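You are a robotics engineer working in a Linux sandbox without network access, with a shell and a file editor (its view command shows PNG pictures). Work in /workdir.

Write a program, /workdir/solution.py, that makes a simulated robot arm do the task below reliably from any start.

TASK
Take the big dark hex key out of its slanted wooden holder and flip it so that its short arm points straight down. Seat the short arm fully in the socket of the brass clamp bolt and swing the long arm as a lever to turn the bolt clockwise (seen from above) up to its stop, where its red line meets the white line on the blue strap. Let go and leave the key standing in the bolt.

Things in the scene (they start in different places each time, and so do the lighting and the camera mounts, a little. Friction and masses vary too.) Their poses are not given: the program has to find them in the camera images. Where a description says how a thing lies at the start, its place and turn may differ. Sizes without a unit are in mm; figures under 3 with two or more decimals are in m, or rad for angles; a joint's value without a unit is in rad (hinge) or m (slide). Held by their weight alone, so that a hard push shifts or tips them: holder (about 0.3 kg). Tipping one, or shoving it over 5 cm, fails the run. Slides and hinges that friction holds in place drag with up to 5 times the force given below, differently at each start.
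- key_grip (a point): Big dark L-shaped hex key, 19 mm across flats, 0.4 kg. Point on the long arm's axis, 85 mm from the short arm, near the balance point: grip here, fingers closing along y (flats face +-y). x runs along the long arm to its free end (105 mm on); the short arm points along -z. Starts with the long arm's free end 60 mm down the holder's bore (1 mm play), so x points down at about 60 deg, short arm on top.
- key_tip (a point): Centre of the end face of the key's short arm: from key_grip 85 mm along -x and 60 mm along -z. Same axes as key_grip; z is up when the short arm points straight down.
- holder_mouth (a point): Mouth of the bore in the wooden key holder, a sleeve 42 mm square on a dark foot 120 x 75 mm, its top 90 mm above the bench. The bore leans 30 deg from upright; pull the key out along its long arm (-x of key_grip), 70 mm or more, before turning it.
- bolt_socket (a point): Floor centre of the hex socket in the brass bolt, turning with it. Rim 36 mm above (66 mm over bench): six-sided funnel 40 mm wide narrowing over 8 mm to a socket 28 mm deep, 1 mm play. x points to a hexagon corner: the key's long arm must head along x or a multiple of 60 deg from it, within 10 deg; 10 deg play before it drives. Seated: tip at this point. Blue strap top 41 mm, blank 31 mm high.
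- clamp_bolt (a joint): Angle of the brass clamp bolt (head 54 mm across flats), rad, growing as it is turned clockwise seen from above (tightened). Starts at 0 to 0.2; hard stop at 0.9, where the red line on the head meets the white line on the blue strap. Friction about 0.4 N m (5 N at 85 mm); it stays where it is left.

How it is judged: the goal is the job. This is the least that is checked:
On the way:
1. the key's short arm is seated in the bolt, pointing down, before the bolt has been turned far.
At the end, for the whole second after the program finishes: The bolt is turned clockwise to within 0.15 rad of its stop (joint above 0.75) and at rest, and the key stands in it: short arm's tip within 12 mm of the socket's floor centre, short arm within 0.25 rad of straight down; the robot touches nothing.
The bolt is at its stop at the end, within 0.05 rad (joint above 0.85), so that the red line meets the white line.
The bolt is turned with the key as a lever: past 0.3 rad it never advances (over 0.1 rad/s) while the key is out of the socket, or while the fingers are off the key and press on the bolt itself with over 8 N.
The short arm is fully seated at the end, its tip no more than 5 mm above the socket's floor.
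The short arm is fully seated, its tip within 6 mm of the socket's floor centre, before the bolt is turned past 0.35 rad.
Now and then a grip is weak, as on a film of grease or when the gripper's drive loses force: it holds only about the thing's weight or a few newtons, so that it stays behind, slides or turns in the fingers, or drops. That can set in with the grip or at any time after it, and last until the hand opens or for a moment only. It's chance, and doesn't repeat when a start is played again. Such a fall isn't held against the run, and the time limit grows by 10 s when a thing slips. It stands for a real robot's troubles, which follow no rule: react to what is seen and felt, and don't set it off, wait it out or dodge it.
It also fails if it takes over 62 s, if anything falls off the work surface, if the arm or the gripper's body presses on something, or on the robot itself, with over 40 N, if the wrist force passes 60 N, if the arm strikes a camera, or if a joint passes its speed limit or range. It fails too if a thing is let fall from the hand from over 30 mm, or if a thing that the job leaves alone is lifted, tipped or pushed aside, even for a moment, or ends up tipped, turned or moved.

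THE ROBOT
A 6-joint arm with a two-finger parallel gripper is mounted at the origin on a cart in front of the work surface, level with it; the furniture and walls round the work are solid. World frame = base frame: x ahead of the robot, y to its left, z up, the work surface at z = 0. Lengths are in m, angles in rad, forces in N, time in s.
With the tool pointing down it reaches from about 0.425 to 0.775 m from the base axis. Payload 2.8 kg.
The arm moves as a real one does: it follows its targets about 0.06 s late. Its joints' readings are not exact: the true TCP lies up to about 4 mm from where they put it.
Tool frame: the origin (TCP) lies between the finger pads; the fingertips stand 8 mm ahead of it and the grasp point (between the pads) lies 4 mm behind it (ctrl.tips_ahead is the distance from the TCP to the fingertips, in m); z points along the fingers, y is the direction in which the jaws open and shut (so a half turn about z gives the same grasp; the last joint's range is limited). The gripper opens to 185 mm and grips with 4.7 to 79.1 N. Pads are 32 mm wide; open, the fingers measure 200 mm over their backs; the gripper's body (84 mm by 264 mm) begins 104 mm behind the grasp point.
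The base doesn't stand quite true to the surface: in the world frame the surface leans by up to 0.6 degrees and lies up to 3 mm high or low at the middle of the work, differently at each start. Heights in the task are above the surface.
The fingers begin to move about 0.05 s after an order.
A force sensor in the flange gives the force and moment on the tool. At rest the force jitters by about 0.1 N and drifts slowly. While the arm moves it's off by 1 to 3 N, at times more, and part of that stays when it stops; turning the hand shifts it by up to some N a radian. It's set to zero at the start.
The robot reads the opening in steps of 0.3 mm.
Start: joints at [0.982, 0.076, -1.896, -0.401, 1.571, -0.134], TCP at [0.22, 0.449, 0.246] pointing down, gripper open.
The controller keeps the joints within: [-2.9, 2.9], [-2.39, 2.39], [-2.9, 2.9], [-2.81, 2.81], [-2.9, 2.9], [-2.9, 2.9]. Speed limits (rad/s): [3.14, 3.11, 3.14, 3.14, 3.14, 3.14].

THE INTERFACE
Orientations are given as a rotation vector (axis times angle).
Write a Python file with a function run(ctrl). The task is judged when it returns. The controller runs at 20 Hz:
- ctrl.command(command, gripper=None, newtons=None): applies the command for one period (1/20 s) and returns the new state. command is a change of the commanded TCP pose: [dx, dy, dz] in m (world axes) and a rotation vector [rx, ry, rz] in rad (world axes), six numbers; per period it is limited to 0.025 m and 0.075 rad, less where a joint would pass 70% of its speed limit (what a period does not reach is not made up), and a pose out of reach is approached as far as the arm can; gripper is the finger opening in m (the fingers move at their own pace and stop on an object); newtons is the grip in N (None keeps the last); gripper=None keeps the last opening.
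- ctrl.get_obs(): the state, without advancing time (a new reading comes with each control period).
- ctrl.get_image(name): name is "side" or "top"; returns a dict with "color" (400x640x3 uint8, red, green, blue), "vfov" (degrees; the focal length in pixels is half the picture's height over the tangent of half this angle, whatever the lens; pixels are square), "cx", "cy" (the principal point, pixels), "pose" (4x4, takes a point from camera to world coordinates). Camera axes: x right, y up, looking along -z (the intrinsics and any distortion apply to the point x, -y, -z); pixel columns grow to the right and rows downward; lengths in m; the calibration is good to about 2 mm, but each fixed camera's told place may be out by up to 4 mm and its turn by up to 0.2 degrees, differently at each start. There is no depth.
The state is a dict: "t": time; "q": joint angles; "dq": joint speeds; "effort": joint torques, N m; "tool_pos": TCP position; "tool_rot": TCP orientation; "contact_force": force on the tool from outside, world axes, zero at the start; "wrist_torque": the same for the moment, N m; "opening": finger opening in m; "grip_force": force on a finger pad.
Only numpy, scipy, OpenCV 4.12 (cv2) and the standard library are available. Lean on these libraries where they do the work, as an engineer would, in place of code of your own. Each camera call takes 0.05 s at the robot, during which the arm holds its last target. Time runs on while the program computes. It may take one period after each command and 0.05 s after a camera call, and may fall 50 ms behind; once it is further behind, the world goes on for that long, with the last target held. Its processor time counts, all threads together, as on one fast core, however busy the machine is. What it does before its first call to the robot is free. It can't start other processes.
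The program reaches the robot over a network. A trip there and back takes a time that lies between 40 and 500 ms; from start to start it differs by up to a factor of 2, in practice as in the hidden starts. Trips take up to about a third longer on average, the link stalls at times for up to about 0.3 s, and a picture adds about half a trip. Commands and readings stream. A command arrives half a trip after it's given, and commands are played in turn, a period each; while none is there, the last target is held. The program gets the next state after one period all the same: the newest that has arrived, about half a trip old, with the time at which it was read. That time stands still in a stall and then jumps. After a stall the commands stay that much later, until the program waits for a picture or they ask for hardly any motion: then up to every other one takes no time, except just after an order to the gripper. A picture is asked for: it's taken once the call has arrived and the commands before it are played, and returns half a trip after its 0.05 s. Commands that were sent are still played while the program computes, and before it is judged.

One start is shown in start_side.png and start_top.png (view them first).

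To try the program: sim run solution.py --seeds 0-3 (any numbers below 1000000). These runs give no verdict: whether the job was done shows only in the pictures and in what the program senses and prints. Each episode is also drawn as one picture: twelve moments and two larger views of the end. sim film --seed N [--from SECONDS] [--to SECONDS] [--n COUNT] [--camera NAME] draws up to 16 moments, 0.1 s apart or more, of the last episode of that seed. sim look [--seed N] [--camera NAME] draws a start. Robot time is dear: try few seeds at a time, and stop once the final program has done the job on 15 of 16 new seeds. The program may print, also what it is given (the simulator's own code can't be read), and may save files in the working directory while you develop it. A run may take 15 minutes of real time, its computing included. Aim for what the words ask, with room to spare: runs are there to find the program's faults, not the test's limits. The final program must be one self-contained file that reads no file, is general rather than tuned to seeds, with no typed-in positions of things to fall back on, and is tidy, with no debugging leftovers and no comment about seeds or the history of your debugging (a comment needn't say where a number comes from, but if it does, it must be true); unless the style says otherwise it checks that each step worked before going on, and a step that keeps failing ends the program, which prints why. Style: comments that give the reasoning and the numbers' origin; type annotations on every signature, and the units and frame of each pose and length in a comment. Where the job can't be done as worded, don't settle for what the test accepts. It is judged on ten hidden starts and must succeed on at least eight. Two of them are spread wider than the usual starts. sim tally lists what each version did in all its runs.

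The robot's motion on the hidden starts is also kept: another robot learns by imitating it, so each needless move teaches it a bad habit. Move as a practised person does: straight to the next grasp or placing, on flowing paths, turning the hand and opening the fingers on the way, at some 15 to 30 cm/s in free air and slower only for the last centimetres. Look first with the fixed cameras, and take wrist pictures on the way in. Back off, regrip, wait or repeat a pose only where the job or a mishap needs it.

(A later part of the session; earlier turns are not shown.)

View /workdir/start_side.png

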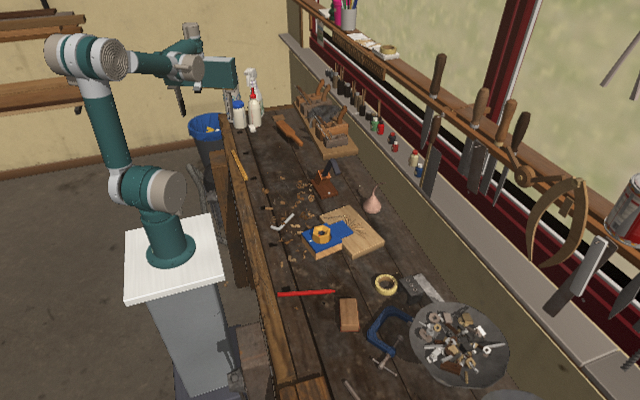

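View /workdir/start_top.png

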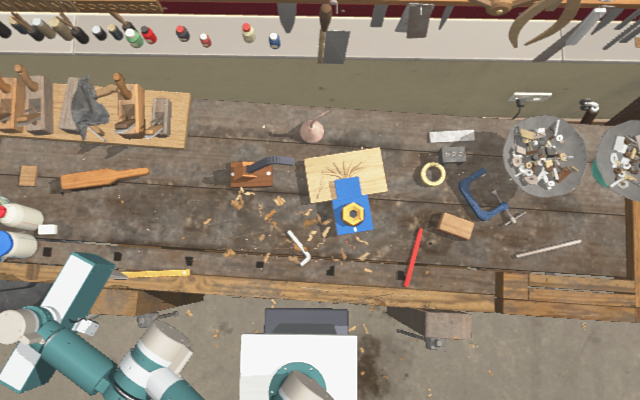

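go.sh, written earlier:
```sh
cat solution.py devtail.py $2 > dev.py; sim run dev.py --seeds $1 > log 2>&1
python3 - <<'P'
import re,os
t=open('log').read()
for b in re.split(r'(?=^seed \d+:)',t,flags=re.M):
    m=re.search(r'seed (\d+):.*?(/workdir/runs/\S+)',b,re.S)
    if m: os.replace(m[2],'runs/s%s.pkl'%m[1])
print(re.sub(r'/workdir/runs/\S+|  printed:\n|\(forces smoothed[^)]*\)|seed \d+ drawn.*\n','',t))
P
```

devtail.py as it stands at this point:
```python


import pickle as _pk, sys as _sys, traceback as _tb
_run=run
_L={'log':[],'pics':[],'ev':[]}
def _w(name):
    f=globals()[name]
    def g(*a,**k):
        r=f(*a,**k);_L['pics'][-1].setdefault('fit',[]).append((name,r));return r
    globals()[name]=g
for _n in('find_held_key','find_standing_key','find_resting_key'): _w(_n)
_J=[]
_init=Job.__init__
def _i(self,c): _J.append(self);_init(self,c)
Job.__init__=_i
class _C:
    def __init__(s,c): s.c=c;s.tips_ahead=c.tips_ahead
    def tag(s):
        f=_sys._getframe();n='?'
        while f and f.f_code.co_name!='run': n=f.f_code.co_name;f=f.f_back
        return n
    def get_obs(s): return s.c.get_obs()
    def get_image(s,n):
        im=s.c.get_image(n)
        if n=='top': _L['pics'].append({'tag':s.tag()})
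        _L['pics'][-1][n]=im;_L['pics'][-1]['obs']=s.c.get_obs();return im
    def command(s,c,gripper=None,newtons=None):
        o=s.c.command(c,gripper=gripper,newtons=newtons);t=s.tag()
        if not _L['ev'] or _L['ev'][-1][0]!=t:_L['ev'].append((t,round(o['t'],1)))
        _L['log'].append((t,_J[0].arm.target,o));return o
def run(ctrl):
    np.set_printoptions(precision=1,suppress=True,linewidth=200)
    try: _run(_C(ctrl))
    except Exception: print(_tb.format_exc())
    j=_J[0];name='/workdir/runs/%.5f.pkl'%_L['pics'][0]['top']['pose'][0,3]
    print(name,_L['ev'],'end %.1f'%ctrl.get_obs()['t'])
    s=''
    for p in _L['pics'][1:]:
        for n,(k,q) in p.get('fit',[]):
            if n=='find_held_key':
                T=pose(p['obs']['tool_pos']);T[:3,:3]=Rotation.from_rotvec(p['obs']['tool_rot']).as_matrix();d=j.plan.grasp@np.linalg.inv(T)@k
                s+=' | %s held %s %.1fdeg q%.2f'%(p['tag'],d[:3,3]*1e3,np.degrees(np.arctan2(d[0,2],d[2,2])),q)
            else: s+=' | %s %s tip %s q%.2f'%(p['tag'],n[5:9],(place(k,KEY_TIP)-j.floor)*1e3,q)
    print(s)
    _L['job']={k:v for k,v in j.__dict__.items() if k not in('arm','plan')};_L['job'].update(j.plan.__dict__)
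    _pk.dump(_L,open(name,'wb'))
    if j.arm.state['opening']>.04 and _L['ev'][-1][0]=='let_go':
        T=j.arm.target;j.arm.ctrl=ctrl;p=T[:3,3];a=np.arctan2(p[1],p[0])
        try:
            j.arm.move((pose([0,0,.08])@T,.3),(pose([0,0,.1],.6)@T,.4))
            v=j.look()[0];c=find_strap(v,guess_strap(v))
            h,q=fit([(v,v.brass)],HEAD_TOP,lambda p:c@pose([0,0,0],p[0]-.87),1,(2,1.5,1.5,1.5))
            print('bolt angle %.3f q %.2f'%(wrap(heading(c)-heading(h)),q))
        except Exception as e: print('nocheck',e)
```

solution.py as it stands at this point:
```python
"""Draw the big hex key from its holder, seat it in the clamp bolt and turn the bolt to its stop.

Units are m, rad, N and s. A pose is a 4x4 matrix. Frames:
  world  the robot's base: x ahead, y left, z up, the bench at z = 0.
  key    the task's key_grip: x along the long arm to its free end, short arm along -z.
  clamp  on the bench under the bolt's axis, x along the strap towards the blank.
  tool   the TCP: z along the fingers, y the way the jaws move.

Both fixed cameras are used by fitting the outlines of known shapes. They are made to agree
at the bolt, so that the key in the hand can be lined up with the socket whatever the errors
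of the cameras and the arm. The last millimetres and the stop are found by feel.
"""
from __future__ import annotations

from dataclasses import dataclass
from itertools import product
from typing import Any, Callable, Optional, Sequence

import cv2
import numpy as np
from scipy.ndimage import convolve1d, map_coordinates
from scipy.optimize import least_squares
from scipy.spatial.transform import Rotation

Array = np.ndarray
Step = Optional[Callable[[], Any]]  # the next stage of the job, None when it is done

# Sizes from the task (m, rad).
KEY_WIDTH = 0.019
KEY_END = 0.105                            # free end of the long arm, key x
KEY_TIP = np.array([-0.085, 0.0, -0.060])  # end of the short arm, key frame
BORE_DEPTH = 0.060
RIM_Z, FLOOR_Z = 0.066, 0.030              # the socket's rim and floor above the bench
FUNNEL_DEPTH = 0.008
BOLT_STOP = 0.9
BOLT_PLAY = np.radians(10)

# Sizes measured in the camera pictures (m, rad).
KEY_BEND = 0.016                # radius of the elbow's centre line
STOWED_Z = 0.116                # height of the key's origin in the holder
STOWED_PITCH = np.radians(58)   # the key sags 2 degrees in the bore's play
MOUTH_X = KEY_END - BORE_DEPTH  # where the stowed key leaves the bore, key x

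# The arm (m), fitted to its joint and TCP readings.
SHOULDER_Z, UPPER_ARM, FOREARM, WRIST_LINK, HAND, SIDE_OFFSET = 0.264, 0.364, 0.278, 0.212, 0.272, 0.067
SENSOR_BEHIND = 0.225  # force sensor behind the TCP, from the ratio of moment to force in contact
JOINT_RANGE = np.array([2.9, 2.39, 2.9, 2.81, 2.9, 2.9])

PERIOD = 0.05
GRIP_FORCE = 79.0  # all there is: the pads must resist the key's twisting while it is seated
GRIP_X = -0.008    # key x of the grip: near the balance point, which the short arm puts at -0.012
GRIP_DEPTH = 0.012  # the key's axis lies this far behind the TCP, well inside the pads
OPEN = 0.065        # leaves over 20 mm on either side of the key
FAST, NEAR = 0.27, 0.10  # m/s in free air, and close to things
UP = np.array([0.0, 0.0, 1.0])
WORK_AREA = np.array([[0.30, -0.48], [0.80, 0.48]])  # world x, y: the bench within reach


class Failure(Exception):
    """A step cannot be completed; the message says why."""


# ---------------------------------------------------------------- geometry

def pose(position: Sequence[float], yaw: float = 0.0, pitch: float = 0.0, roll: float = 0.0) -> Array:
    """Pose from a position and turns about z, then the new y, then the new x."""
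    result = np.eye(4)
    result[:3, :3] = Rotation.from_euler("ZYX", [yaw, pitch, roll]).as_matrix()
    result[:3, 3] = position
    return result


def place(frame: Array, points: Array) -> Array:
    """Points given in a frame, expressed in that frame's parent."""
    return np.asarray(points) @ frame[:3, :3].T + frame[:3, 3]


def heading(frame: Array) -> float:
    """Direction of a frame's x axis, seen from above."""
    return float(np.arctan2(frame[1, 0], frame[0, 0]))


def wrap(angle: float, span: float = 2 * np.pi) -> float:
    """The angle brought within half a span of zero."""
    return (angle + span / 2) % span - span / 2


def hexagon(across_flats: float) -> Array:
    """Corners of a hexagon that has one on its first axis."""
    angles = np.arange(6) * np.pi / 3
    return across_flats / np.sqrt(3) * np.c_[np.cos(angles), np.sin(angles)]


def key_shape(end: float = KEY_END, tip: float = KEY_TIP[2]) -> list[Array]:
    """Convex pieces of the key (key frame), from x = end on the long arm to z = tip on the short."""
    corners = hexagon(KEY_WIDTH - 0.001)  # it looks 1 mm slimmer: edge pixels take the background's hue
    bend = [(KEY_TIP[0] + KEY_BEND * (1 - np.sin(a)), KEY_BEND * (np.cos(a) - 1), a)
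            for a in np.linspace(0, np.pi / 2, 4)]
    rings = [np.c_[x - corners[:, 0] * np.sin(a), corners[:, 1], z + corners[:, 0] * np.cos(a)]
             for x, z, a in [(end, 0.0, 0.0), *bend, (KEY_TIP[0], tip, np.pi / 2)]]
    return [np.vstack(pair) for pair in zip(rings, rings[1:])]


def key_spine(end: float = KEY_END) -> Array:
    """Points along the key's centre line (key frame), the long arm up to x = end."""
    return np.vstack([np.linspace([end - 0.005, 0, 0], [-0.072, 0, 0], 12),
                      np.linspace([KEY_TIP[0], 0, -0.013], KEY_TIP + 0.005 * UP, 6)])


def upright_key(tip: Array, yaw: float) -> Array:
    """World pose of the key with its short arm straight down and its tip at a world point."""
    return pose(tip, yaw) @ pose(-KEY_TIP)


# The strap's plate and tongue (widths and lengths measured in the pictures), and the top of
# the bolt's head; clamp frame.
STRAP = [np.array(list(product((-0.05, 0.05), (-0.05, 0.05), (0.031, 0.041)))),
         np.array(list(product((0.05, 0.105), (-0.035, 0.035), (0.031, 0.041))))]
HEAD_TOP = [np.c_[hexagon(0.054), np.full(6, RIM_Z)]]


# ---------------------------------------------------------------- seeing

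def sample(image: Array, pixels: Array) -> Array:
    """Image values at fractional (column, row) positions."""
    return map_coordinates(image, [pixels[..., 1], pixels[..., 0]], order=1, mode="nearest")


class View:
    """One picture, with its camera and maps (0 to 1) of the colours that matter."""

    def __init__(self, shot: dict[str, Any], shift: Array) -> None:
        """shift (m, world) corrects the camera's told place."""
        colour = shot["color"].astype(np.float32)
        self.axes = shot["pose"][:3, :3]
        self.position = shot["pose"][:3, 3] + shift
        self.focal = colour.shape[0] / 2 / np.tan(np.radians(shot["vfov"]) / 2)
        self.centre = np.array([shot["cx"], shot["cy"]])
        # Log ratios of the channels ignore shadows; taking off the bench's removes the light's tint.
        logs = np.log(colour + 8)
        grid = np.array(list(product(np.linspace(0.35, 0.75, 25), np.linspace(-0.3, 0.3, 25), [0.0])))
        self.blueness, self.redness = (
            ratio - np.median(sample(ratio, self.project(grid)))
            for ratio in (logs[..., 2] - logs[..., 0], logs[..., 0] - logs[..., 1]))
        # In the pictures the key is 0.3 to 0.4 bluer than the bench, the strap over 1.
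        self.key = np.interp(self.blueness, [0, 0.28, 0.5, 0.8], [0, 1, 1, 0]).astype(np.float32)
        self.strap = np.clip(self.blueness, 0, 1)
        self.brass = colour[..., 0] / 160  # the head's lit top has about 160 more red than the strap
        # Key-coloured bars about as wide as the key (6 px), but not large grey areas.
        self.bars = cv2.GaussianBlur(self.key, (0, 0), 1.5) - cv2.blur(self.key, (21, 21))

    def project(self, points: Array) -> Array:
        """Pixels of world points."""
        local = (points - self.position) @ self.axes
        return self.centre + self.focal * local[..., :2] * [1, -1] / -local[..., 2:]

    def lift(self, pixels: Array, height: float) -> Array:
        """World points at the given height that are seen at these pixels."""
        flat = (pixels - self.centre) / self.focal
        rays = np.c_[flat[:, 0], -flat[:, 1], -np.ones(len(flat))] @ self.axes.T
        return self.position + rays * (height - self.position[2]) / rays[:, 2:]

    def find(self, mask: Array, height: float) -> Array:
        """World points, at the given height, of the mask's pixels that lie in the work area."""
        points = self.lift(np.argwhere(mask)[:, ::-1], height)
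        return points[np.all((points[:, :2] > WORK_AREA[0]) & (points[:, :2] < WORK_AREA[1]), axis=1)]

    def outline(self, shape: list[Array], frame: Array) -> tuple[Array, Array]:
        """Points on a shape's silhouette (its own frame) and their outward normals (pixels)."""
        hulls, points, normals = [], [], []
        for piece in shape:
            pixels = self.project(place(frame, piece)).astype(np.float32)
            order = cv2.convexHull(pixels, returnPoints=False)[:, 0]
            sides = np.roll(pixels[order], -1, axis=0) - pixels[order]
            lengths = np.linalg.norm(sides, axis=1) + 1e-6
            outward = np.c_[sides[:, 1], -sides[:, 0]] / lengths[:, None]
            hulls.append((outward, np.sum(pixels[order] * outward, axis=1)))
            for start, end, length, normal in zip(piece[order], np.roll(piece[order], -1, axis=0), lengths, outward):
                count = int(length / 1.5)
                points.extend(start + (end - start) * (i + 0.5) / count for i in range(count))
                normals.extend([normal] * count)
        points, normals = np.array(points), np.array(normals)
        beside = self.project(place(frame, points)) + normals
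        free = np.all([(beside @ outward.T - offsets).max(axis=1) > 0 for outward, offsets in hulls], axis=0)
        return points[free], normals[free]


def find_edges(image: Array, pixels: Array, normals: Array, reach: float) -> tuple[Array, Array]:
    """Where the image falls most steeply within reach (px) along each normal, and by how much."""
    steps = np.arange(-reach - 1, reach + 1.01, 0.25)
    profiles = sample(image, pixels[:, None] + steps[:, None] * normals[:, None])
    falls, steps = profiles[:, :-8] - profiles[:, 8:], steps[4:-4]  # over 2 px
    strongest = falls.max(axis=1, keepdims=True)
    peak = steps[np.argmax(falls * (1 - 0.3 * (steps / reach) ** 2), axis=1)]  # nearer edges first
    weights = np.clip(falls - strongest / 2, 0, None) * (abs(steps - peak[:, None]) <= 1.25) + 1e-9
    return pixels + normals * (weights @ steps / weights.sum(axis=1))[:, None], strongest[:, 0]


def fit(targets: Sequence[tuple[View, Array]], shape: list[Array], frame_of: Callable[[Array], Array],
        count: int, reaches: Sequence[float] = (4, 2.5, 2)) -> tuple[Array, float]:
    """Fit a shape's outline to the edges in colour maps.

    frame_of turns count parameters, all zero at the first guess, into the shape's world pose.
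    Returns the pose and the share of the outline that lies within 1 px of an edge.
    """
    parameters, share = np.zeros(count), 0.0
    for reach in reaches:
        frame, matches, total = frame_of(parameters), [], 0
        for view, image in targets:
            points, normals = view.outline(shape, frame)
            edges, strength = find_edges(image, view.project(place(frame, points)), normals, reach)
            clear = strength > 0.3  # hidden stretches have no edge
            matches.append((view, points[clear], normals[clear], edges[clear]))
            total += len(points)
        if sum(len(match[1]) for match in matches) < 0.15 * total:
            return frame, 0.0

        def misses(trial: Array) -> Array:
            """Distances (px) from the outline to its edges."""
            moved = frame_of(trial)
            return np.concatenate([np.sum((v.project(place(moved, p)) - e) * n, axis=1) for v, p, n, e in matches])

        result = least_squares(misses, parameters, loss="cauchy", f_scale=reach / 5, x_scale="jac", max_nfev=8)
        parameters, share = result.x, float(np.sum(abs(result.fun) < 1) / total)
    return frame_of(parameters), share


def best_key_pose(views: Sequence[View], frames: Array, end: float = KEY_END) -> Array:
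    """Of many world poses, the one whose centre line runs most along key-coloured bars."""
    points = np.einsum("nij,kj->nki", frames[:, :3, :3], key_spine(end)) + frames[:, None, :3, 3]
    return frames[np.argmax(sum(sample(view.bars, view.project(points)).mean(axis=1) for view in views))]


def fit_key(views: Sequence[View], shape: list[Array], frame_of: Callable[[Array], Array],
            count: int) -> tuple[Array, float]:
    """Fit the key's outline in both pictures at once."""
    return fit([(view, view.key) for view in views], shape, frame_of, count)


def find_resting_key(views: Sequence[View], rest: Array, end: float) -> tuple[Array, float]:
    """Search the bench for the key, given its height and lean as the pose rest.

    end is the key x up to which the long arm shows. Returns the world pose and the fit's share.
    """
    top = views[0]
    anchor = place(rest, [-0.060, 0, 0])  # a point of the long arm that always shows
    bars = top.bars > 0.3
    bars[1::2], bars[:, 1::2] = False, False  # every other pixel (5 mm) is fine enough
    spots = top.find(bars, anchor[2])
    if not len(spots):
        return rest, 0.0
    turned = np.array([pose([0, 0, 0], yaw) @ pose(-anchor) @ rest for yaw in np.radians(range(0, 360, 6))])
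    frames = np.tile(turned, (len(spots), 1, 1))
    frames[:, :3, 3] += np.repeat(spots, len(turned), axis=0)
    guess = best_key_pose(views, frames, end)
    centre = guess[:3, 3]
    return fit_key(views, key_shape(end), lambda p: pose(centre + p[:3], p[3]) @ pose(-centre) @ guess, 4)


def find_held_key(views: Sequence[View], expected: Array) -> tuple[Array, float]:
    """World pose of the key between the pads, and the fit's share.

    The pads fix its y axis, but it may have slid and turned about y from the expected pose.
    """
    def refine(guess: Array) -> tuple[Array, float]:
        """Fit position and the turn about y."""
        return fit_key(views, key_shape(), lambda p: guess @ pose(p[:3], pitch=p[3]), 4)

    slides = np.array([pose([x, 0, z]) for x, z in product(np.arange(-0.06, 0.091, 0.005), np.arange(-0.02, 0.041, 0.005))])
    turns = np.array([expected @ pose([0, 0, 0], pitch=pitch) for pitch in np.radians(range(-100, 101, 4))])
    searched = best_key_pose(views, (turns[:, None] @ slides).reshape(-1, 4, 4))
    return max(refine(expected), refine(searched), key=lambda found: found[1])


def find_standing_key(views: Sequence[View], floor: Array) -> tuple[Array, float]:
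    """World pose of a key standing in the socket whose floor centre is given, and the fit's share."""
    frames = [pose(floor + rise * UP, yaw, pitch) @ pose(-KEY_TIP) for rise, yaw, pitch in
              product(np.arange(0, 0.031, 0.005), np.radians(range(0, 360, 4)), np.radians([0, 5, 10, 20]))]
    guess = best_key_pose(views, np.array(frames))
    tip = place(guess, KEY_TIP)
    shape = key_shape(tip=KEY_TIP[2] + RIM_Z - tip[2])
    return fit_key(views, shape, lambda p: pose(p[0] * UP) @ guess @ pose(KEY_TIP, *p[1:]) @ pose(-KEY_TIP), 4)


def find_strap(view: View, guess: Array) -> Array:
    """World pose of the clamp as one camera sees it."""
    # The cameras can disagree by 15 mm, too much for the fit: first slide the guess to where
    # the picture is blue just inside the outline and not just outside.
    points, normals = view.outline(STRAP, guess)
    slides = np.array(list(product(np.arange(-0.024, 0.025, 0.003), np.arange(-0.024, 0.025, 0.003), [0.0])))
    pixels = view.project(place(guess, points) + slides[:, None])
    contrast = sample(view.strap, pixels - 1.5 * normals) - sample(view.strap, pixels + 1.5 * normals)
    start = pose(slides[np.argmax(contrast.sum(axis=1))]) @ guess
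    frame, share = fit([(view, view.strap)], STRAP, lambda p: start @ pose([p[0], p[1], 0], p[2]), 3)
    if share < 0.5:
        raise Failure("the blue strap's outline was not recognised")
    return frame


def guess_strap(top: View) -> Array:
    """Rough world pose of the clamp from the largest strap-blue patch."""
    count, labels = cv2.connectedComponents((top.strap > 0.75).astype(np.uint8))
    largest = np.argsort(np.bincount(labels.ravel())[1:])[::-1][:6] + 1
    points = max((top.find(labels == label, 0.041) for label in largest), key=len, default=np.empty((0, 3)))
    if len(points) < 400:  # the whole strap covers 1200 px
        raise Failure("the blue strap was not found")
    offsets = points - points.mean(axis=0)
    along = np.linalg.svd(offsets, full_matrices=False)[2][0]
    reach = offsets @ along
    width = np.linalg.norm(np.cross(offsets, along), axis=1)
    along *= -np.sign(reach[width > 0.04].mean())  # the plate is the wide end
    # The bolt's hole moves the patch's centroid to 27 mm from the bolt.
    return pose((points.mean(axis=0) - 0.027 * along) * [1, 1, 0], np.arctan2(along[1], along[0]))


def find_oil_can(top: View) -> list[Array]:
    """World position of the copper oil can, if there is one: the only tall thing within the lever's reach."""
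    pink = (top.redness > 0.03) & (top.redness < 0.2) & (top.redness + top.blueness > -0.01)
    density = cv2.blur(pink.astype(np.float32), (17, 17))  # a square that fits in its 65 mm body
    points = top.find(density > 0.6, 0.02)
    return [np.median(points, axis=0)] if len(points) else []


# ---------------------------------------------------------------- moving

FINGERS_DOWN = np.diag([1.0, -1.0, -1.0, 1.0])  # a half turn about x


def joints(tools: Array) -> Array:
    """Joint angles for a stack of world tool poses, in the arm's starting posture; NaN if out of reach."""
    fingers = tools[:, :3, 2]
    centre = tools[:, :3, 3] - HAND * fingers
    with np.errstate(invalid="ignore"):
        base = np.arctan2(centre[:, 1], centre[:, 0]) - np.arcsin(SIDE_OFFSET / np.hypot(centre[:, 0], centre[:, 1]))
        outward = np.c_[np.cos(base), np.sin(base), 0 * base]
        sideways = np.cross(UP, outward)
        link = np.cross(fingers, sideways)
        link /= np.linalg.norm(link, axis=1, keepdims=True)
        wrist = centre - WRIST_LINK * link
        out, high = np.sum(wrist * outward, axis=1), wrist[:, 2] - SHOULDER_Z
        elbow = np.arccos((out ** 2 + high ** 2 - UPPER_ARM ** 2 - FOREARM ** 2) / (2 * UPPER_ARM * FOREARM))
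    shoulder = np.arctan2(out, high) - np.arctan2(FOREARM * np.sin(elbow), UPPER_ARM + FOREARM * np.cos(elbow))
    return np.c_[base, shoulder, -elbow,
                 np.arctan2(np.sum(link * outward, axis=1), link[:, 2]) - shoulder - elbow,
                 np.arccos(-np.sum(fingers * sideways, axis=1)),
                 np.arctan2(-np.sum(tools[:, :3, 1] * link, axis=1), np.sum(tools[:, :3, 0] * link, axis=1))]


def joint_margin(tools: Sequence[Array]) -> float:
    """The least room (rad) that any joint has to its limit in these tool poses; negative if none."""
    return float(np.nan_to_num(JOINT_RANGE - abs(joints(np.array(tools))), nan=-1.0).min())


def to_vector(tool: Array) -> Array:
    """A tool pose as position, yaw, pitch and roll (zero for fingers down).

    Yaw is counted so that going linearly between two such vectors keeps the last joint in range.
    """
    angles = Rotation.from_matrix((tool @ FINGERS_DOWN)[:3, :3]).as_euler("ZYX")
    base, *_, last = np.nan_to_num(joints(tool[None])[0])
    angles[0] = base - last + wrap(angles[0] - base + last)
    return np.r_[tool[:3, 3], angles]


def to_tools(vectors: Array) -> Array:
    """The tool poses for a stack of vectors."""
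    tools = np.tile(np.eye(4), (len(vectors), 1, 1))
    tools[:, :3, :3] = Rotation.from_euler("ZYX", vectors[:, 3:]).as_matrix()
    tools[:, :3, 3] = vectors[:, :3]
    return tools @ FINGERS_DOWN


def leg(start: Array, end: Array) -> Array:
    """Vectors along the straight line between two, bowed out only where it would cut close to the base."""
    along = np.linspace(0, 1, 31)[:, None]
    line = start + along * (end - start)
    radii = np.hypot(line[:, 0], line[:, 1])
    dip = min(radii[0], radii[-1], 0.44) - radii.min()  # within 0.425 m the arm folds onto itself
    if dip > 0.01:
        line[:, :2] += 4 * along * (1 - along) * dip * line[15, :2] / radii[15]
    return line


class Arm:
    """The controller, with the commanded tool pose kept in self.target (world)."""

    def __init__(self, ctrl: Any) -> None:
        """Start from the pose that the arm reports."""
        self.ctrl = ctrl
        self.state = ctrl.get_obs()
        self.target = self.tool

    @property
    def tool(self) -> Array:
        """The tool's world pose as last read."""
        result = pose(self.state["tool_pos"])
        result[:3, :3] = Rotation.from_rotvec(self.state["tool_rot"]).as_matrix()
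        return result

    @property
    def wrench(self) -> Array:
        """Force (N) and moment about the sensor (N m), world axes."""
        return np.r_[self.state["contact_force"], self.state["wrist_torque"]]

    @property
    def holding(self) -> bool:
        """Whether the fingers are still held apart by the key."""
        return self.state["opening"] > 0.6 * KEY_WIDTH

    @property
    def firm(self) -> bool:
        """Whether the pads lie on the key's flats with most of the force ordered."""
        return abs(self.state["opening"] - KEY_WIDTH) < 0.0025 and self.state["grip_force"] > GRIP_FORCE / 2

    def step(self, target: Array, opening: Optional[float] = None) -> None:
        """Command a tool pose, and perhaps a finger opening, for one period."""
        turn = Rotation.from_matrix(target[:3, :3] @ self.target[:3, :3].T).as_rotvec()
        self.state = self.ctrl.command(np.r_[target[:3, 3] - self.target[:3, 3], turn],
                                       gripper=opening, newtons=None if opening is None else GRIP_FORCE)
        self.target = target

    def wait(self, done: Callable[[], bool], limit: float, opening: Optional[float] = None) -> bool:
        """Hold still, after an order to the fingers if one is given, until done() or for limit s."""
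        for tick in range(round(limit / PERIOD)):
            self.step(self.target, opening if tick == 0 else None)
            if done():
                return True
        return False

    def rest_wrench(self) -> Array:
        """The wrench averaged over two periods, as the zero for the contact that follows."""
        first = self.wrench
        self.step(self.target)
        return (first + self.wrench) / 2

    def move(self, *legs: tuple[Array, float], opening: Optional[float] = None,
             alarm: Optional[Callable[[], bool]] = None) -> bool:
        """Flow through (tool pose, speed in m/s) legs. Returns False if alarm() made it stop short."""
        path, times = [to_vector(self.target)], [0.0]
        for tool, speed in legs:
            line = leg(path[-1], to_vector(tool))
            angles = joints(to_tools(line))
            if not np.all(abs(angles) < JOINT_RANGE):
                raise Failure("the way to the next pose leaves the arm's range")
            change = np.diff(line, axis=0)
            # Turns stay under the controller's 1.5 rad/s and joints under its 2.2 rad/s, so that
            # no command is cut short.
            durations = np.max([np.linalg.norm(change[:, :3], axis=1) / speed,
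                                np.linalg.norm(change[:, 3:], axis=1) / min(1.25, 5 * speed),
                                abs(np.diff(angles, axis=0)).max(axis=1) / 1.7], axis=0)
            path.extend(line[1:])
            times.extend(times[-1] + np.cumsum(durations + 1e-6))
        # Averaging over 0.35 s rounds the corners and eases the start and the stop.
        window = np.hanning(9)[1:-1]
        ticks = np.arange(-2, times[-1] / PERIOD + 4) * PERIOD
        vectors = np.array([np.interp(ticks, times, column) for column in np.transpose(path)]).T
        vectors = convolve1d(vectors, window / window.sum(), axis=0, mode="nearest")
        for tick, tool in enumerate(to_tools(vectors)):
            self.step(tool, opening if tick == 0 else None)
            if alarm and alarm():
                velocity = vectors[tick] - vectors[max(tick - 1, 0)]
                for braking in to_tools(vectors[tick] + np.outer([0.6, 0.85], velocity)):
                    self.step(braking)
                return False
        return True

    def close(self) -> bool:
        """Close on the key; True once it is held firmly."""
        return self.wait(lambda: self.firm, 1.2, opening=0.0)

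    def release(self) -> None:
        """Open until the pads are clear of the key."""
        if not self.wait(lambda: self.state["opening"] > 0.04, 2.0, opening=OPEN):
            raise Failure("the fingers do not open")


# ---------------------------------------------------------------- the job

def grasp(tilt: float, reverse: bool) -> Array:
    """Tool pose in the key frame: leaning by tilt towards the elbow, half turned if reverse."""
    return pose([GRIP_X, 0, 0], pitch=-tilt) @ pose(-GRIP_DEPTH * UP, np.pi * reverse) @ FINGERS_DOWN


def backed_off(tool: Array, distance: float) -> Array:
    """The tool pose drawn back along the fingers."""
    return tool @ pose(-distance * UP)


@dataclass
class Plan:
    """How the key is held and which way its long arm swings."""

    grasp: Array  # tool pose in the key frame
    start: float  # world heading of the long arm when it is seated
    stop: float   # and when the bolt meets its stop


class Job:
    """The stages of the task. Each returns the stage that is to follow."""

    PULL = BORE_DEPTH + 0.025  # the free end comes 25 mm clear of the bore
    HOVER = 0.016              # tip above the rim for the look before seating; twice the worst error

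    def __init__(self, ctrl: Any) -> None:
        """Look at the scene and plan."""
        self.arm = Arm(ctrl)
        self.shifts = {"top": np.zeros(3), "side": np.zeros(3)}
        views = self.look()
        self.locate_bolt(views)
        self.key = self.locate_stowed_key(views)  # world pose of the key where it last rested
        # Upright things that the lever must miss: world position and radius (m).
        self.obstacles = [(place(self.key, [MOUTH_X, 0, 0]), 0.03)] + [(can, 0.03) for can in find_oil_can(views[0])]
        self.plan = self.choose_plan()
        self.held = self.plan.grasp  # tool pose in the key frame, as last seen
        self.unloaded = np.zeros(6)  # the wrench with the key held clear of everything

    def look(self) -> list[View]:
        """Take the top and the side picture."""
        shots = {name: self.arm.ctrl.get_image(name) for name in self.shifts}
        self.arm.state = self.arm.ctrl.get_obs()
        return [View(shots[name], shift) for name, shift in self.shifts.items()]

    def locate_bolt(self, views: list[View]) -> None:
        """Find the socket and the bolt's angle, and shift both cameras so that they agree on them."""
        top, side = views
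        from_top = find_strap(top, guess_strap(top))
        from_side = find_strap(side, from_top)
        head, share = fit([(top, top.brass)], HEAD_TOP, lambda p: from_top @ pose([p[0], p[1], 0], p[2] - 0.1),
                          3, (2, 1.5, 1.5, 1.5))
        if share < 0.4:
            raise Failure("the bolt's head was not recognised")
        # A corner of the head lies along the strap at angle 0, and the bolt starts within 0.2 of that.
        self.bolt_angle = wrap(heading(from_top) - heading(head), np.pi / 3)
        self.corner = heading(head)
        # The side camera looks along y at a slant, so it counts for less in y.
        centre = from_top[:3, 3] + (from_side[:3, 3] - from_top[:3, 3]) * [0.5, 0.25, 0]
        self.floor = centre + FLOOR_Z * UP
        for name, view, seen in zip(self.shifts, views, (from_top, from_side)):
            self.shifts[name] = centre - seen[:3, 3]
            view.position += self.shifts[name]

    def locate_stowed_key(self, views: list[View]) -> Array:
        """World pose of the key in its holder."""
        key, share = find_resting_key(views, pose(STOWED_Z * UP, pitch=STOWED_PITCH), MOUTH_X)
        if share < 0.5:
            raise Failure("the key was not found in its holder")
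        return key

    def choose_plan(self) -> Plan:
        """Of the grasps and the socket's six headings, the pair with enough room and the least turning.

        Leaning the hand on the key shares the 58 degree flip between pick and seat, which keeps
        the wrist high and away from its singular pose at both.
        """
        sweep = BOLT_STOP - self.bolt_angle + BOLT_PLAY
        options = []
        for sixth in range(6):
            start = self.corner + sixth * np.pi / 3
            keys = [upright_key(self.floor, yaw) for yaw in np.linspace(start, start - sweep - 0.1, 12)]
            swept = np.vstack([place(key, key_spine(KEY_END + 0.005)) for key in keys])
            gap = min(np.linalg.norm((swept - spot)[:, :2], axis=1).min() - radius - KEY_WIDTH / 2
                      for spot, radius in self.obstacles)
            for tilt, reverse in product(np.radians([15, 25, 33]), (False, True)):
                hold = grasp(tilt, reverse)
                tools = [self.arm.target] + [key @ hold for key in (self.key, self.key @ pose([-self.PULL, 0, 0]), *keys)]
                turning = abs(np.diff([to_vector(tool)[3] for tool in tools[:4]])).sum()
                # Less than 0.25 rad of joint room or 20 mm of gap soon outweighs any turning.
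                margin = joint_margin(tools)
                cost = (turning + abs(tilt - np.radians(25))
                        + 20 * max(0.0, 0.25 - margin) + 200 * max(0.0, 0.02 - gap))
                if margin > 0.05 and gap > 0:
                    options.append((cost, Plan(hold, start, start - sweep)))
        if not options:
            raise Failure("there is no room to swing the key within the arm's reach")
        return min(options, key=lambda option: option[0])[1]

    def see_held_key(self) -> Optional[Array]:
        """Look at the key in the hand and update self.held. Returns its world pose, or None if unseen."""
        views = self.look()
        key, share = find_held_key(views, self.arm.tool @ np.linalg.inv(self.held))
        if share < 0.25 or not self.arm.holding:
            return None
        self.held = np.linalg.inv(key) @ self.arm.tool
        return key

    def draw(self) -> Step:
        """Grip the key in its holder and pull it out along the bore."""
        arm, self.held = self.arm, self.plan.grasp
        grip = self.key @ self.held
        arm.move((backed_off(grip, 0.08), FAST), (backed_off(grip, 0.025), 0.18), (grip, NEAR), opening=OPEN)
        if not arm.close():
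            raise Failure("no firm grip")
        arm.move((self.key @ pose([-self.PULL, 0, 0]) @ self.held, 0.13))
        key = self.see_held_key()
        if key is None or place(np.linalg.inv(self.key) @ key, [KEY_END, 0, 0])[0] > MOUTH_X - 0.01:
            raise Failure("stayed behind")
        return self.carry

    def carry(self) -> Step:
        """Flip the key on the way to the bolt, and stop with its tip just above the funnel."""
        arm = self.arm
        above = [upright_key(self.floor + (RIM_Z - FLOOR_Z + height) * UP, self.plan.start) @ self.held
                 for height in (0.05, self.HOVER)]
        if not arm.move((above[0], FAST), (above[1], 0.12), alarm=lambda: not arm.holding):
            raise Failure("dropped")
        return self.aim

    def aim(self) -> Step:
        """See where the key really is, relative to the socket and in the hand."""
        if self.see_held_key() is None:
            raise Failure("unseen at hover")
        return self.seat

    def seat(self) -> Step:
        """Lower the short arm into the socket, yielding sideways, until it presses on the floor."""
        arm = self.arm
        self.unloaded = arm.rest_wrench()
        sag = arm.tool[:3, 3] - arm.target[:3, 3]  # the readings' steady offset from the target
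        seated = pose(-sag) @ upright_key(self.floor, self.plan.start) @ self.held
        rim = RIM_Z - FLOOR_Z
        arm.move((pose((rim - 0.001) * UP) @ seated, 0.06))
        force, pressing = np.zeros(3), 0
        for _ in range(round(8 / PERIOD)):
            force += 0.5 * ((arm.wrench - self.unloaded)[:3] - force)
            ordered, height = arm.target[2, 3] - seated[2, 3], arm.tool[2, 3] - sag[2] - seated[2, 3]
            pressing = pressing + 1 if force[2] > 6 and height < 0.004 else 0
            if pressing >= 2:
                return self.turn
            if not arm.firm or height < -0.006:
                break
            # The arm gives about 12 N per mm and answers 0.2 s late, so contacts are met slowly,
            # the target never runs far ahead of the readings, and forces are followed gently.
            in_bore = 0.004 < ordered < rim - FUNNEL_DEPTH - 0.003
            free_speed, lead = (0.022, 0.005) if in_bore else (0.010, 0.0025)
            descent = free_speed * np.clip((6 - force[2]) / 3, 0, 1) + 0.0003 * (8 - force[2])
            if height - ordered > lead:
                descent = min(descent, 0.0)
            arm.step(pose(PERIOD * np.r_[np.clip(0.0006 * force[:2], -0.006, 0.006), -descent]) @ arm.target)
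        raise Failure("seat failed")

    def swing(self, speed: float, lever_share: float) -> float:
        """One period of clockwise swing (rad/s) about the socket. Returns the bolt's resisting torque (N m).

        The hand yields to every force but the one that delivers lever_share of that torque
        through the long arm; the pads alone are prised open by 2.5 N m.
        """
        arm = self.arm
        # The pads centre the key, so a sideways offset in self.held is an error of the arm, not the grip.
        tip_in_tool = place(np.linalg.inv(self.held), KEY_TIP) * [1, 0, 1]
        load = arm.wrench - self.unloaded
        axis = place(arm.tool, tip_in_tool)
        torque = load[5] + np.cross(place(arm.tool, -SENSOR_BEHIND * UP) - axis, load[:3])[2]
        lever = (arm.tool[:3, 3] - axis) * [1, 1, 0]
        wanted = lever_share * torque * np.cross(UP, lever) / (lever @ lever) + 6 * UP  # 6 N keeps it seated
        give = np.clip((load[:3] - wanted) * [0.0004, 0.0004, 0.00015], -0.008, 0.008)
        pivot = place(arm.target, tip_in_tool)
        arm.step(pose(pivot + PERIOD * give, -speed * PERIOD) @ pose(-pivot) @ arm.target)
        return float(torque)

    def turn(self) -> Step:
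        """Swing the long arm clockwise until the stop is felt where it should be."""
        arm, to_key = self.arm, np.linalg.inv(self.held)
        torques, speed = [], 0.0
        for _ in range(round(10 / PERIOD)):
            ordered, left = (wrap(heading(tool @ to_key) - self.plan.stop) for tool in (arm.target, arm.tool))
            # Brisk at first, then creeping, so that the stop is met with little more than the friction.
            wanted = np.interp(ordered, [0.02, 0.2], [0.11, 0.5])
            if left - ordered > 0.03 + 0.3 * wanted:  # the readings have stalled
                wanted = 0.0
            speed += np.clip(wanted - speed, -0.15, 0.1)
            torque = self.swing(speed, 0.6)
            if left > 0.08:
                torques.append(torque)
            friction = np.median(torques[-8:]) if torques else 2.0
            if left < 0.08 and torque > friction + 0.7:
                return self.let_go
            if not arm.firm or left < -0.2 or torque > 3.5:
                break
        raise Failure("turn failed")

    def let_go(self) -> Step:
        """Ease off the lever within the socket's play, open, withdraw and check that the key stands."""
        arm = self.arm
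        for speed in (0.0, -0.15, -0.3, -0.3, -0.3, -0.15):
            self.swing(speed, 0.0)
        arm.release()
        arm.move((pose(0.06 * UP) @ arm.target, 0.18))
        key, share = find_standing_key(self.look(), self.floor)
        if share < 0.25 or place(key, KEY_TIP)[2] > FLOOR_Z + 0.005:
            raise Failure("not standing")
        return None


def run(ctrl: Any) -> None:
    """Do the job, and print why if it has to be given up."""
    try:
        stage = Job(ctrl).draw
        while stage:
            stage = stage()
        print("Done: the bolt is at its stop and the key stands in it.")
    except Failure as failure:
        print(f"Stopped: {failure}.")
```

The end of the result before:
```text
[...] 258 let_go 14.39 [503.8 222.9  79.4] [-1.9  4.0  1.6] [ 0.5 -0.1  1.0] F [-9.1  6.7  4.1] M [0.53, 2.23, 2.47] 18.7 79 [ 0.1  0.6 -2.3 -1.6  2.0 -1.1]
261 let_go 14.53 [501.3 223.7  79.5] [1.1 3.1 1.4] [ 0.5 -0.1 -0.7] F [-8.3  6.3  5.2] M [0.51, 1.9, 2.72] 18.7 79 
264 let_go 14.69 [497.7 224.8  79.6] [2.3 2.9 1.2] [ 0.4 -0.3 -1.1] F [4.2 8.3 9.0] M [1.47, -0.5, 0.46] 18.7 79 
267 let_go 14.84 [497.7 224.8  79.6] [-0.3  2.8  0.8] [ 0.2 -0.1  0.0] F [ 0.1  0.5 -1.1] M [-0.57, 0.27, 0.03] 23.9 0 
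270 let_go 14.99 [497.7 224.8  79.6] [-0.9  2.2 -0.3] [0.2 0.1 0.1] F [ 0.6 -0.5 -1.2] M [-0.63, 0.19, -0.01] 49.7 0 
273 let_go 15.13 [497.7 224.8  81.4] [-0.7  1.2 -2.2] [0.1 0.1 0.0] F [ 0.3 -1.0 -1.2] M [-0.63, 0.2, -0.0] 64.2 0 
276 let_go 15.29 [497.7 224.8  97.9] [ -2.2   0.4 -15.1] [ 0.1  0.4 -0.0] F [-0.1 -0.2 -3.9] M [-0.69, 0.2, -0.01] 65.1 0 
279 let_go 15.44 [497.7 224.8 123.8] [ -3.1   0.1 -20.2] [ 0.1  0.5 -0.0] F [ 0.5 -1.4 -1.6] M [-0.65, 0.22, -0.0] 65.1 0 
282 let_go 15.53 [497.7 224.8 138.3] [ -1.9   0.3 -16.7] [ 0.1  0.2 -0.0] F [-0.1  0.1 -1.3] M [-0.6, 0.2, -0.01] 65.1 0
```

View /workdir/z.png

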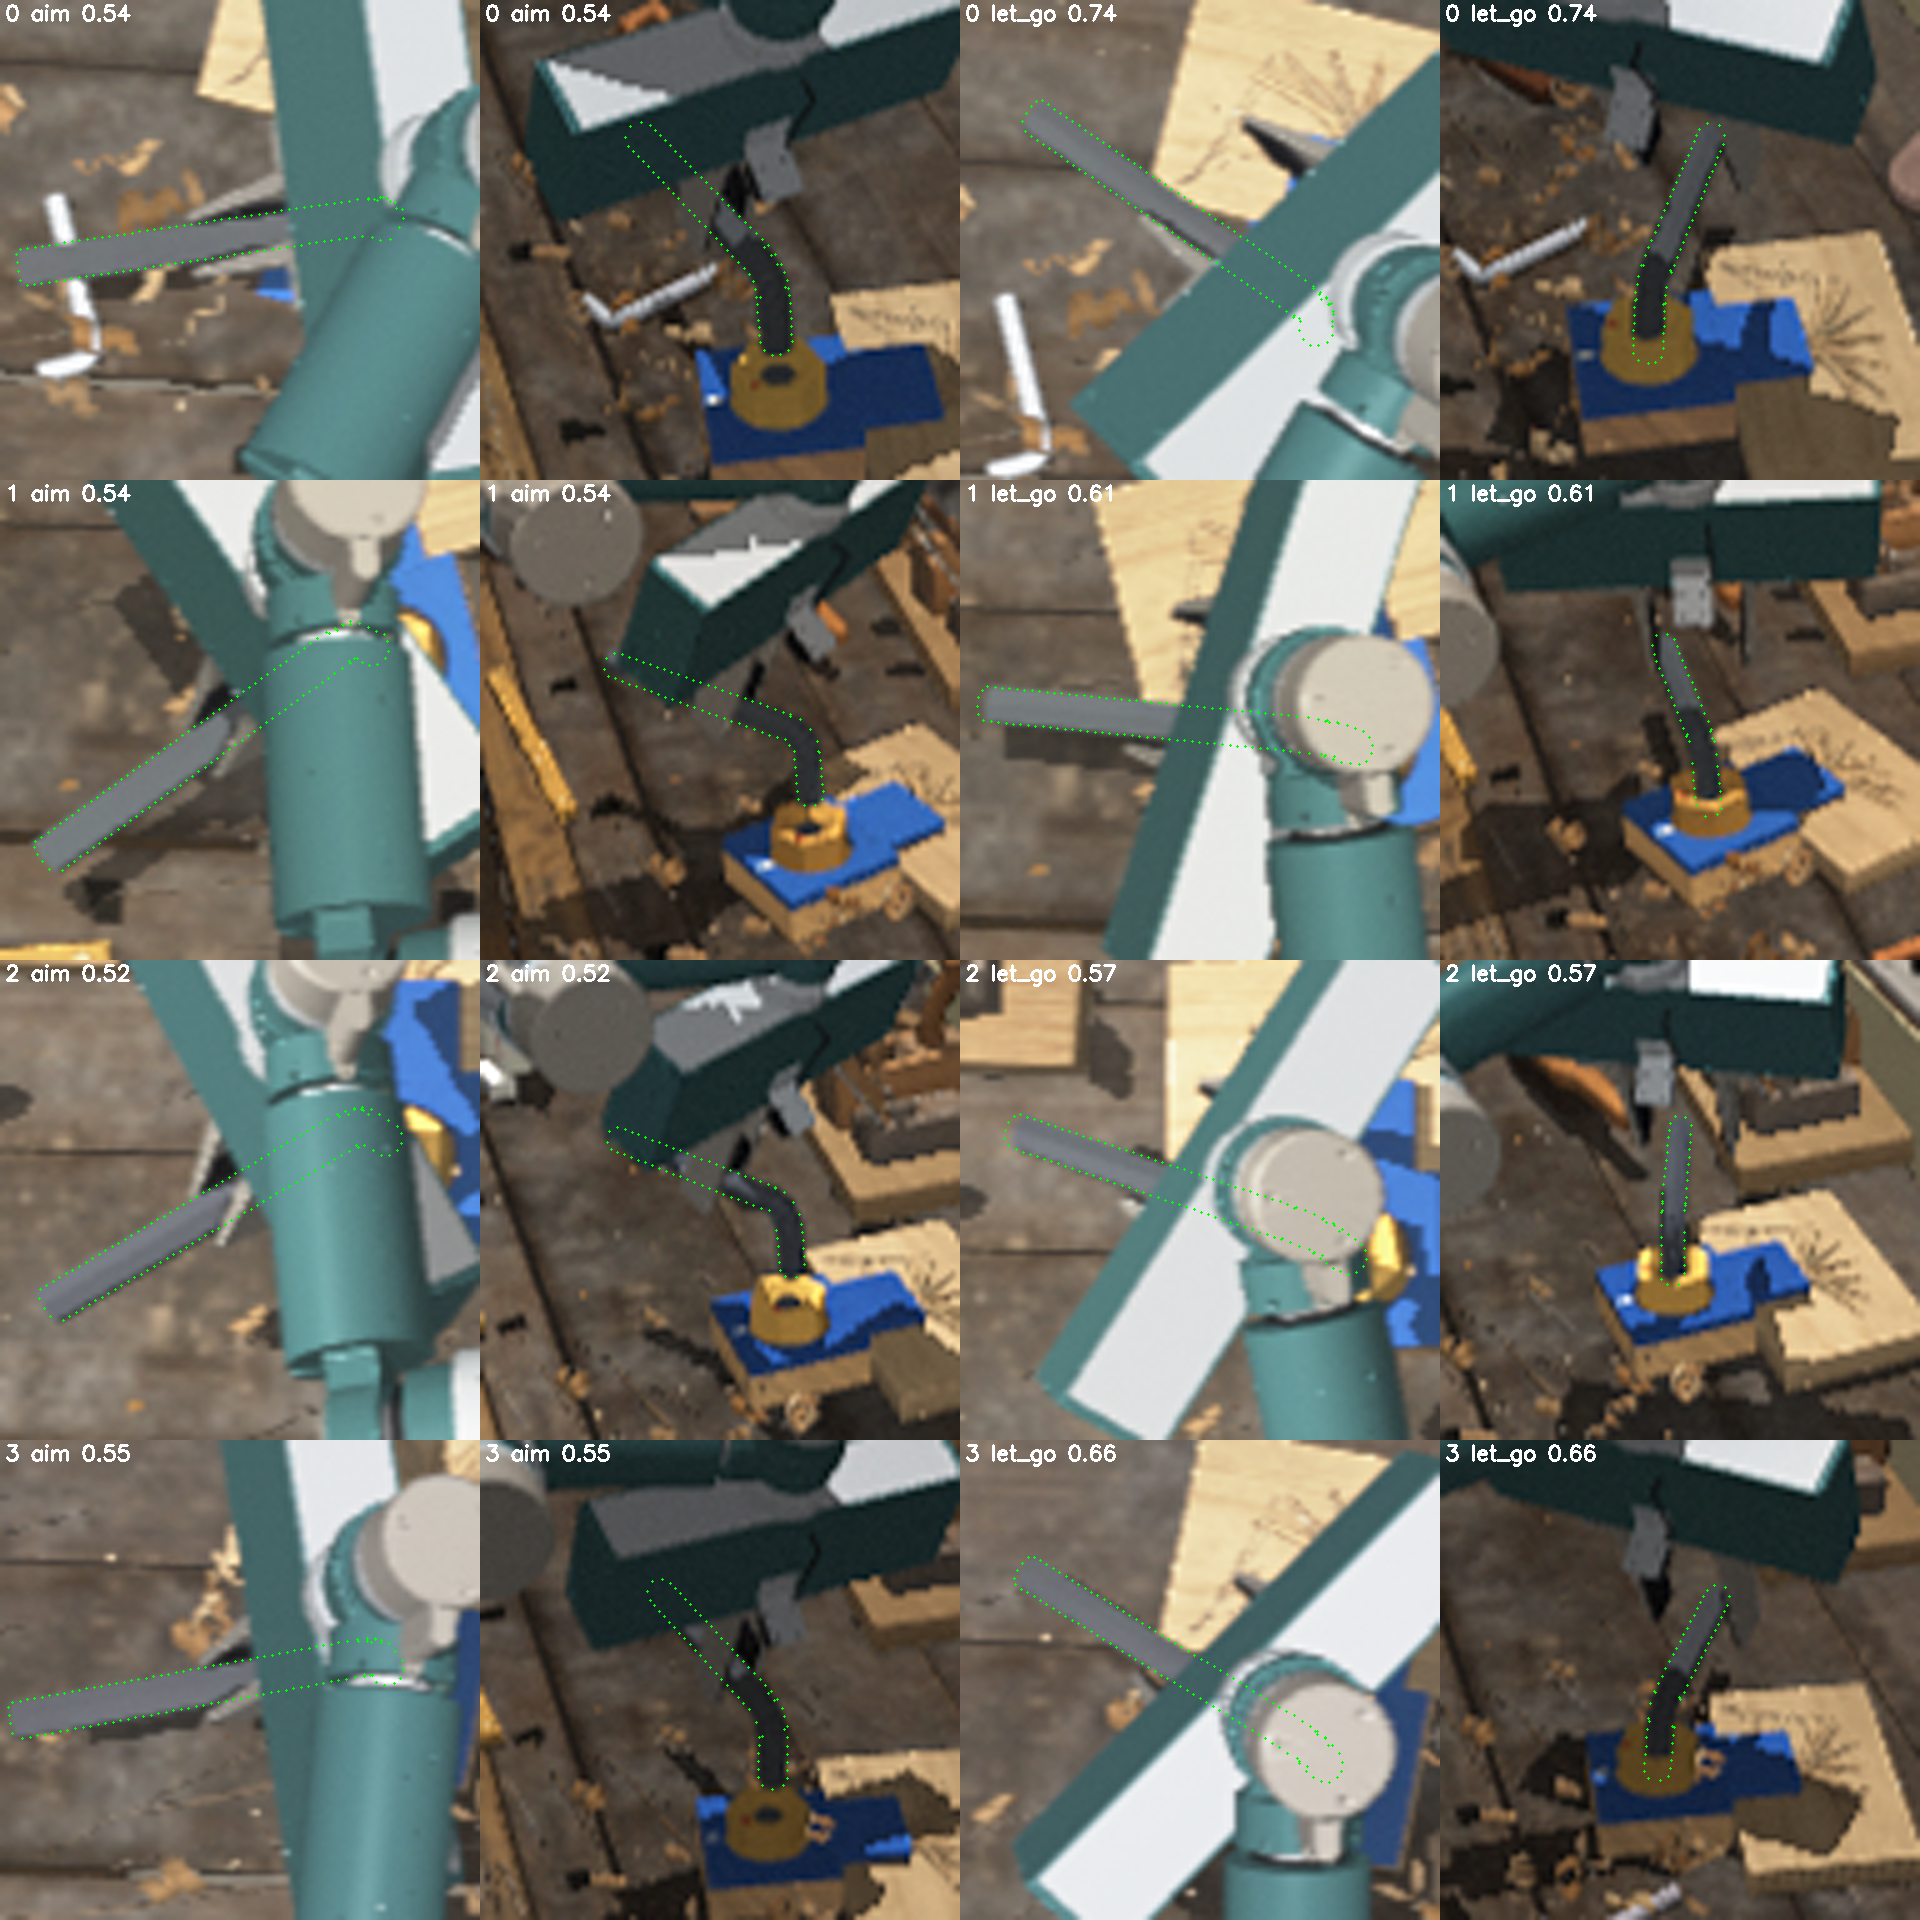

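```bash
cd /workdir; python3 - <<'E'
s=open('solution.py').read()
a=s.index('    def refine(guess');b=s.index('    slides = np.array([pose([x, 0, z])')
s=s[:a]+s[b:]
s=s.replace('''    return max(refine(expected), refine(searched), key=lambda found: found[1])
''','''    unturned = fit_key(views, key_shape(), lambda p: expected @ pose(p), 3)
    turned = fit_key(views, key_shape(), lambda p: searched @ pose(p[:3], pitch=p[3]), 4)
    # The turn is seen to about 2 degrees only, so it is believed only if it fits clearly better.
    return turned if turned[1] > unturned[1] + 0.06 else unturned
''')
a=s.index('    frames = [pose(floor + rise');b=s.index('def find_strap')
s=s[:a]+'''    def at_depth(rise: float) -> tuple[Array, float]:
        """The best fit with the tip this far (m) above the floor."""
        frames = [pose(floor + rise * UP, yaw, np.radians(4)) for yaw in np.radians(range(0, 360, 3))]
        guess = best_key_pose(views, np.array(frames) @ pose(-KEY_TIP))
        shape = key_shape(tip=KEY_TIP[2] + RIM_Z - FLOOR_Z - rise)
        return fit_key(views, shape, lambda p: guess @ pose(KEY_TIP, *p) @ pose(-KEY_TIP), 3)

    # Seen end-on, a key that has stuck on the way down looks much like a seated one that leans,
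    # so a higher seat has to fit clearly better.
    found = {rise: at_depth(rise) for rise in (0.0, 0.01, 0.02)}
    return found[max(found, key=lambda rise: found[rise][1] - 8 * rise)]


'''+s[b:]
open('solution.py','w').write(s)
s=open('devtail.py').read()
s=s.replace("    j=_J[0];name","    j=_J[0]\n    if _L['ev'][-1][0]!='let_go':\n        j.arm.wait(lambda:False,.6);j.look()\n    name")
s=s.replace("j.arm.move((pose([0,0,.08])@T,.3),(pose([0,0,.1],.6)@T,.4))","j.arm.move((pose([0,0,.1])@T,.4),(pose([0,0,.1],.8*np.sign(p[1]))@T,.4))")
s=s.replace("tip %s q%.2f'%(p['tag'],n[5:9],(place(k,KEY_TIP)-j.floor)*1e3,q)","tip %s tilt %.1f left %.2f q%.2f'%(p['tag'],n[5:9],(place(k,KEY_TIP)-j.floor)*1e3,np.degrees(np.arccos(k[2,2])),wrap(heading(k)-j.plan.stop),q)")
s=s.replace("v=j.look()[0];c=","v=j.look()[0];u=v.project(j.floor).astype(int);cv2.imwrite('/workdir/runs/end_%.3f.png'%j.floor[0],v.rgb[u[1]-25:u[1]+25,u[0]-25:u[0]+25,::-1].astype('uint8'));c=")
open('devtail.py','w').write(s)
E
bash go.sh 4-15
```

```text
seed 4: ran (18.54 s, 0.59 s of it while the program computed)
  peaks : {'wrist_N': 22.97, 'joint_speed': 0.47}
    Done: the bolt is at its stop and the key stands in it.
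     [('draw', 0.5), ('carry', 5.2), ('seat', 7.2), ('turn', 10.3), ('let_go', 13.5)] end 15.2
     | draw held [ 2.1  0.5 -1.4] 0.0deg q0.80 | aim held [ 0.2  2.  -4.5] 0.0deg q0.54 | let_go stan tip [-0.  0.  0.] tilt 4.2 left 0.17 q0.66
    nocheck 'View' object has no attribute 'rgb'
seed 5: ran (22.24 s, 0.6 s of it while the program computed)
  peaks : {'wrist_N': 14.13, 'joint_speed': 0.47}
    Done: the bolt is at its stop and the key stands in it.
     [('draw', 0.7), ('carry', 6.3), ('seat', 9.2), ('turn', 14.4), ('let_go', 17.3)] end 18.9
     | draw held [-0.5  2.  -0.2] 0.0deg q0.59 | aim held [-4.9 -2.9  3.9] -0.0deg q0.51 | let_go stan tip [ 0.  0. -0.] tilt 3.4 left 0.17 q0.72
    nocheck 'View' object has no attribute 'rgb'
seed 6: ran (19.05 s, 0.56 s of it while the program computed)
  peaks : {'wrist_N': 23.63, 'joint_speed': 0.47}
    Done: the bolt is at its stop and the key stands in it.
     [('draw', 0.5), ('carry', 5.2), ('seat', 7.6), ('turn', 10.6), ('let_go', 13.7)] end 15.6
     | draw held [ 1.  -4.9 -1.4] 0.0deg q0.81 | aim held [-2.  -1.8  1.1] 0.0deg q0.57 | let_go stan tip [ 0. -0.  0.] tilt 5.4 left 0.17 q0.65
    nocheck 'View' object has no attribute 'rgb'
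seed 7: ran (20.76 s, 0.55 s of it while the program computed)
  peaks : {'wrist_N': 16.74, 'joint_speed': 0.38}
    Done: the bolt is at its stop and the key stands in it.
     [('draw', 0.5), ('carry', 6.0), ('seat', 9.1), ('turn', 12.4), ('let_go', 15.6)] end 17.2
     | draw held [ 0.8  0.4 -2.3] -0.0deg q0.70 | aim held [-0.2 -3.3 -3.9] -0.0deg q0.53 | let_go stan tip [0. 0. 0.] tilt 4.3 left 0.18 q0.54
    nocheck 'View' object has no attribute 'rgb'
seed 8: ran (19.94 s, 0.55 s of it while the program computed)
  peaks : {'wrist_N': 16.3, 'joint_speed': 0.41}
    Done: the bolt is at its stop and the key stands in it.
     [('draw', 0.4), ('carry', 4.9), ('seat', 7.6), ('turn', 10.8), ('let_go', 14.4)] end 16.4
     | draw held [ 1.  -1.6 -1.3] 0.0deg q0.85 | aim held [ 2.8 -5.9  1.5] 0.0deg q0.63 | let_go stan tip [0. 0. 0.] tilt 4.5 left 0.18 q0.62
    nocheck 'View' object has no attribute 'rgb'
seed 9: ran (20.74 s, 0.52 s of it while the program computed)
  peaks : {'wrist_N': 16.16, 'joint_speed': 0.32}
    Stopped: seat failed.
     [('draw', 0.5), ('carry', 6.2), ('seat', 9.6), ('wait', 18.6)] end 19.4
     | draw held [-6.7  1.  -3.4] -0.0deg q0.53 | aim held [-2.6 -3.2 11.1] 0.0deg q0.49
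seed 10: ran (20.35 s, 0.54 s of it while the program computed)
  peaks : {'wrist_N': 17.2, 'joint_speed': 0.49}
    Done: the bolt is at its stop and the key stands in it.
     [('draw', 0.4), ('carry', 6.1), ('seat', 8.8), ('turn', 12.1), ('let_go', 15.3)] end 17.1
     | draw held [ 0.5  0.2 -1.7] 0.0deg q0.67 | aim held [ 1.1 -2.8 -1.3] -0.0deg q0.54 | let_go stan tip [-0.  0. -0.] tilt 4.3 left 0.18 q0.58
    nocheck 'View' object has no attribute 'rgb'
seed 11: ran (19.72 s, 0.47 s of it while the program computed)
  peaks : {'wrist_N': 22.51, 'joint_speed': 0.45}
    Stopped: seat failed.
     [('draw', 0.5), ('carry', 5.6), ('seat', 8.4), ('wait', 17.5)] end 18.4
     | draw held [ 0.5  3.  -1.1] -0.0deg q0.68 | aim held [-7.8 -2.4 22.6] -0.0deg q0.52
seed 12: ran (22.12 s, 0.55 s of it while the program computed)
  peaks : {'wrist_N': 17.88, 'joint_speed': 0.35}
    Done: the bolt is at its stop and the key stands in it.
     [('draw', 0.4), ('carry', 6.2), ('seat', 9.5), ('turn', 14.0), ('let_go', 17.1)] end 18.6
     | draw held [-10.    4.8  -3.7] -0.0deg q0.51 | aim held [-4.  -1.5  4. ] 0.0deg q0.55 | let_go stan tip [ 0.  0. -0.] tilt 3.9 left 0.17 q0.75
    nocheck 'View' object has no attribute 'rgb'
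seed 13: ran (18.21 s, 0.53 s of it while the program computed)
  peaks : {'wrist_N': 16.22, 'joint_speed': 0.53}
    Done: the bolt is at its stop and the key stands in it.
     [('draw', 0.5), ('carry', 4.7), ('seat', 6.6), ('turn', 9.9), ('let_go', 13.1)] end 14.9
     | draw held [ 1.3 -1.1 -1.5] -0.0deg q0.81 | aim held [ 1.9 -2.2 -3.3] 0.0deg q0.60 | let_go stan tip [0. 0. 0.] tilt 5.1 left 0.17 q0.68
    nocheck 'View' object has no attribute 'rgb'
seed 14: ran (19.66 s, 0.5 s of it while the program computed)
  peaks : {'wrist_N': 25.84, 'joint_speed': 0.41}
    Stopped: seat failed.
     [('draw', 0.6), ('carry', 5.7), ('seat', 8.4), ('wait', 17.4)] end 18.3
     | draw held [ 2.2  2.6 -1.9] 0.0deg q0.63 | aim held [-3.9 -0.1 13.9] 0.0deg q0.50
seed 15: ran (19.38 s, 0.57 s of it while the program computed)
  peaks : {'wrist_N': 19.49, 'joint_speed': 0.5}
    Done: the bolt is at its stop and the key stands in it.
     [('draw', 0.5), ('carry', 5.2), ('seat', 7.3), ('turn', 11.3), ('let_go', 14.4)] end 16.1
     | draw held [ 2.5  0.4 -0.7] 0.0deg q0.73 | aim held [ 1.3  0.3 -1.1] -0.0deg q0.54 | let_go stan tip [0. 0. 0.] tilt 5.1 left 0.17 q0.67
    nocheck 'View' object has no attribute 'rgb'
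12 run
```

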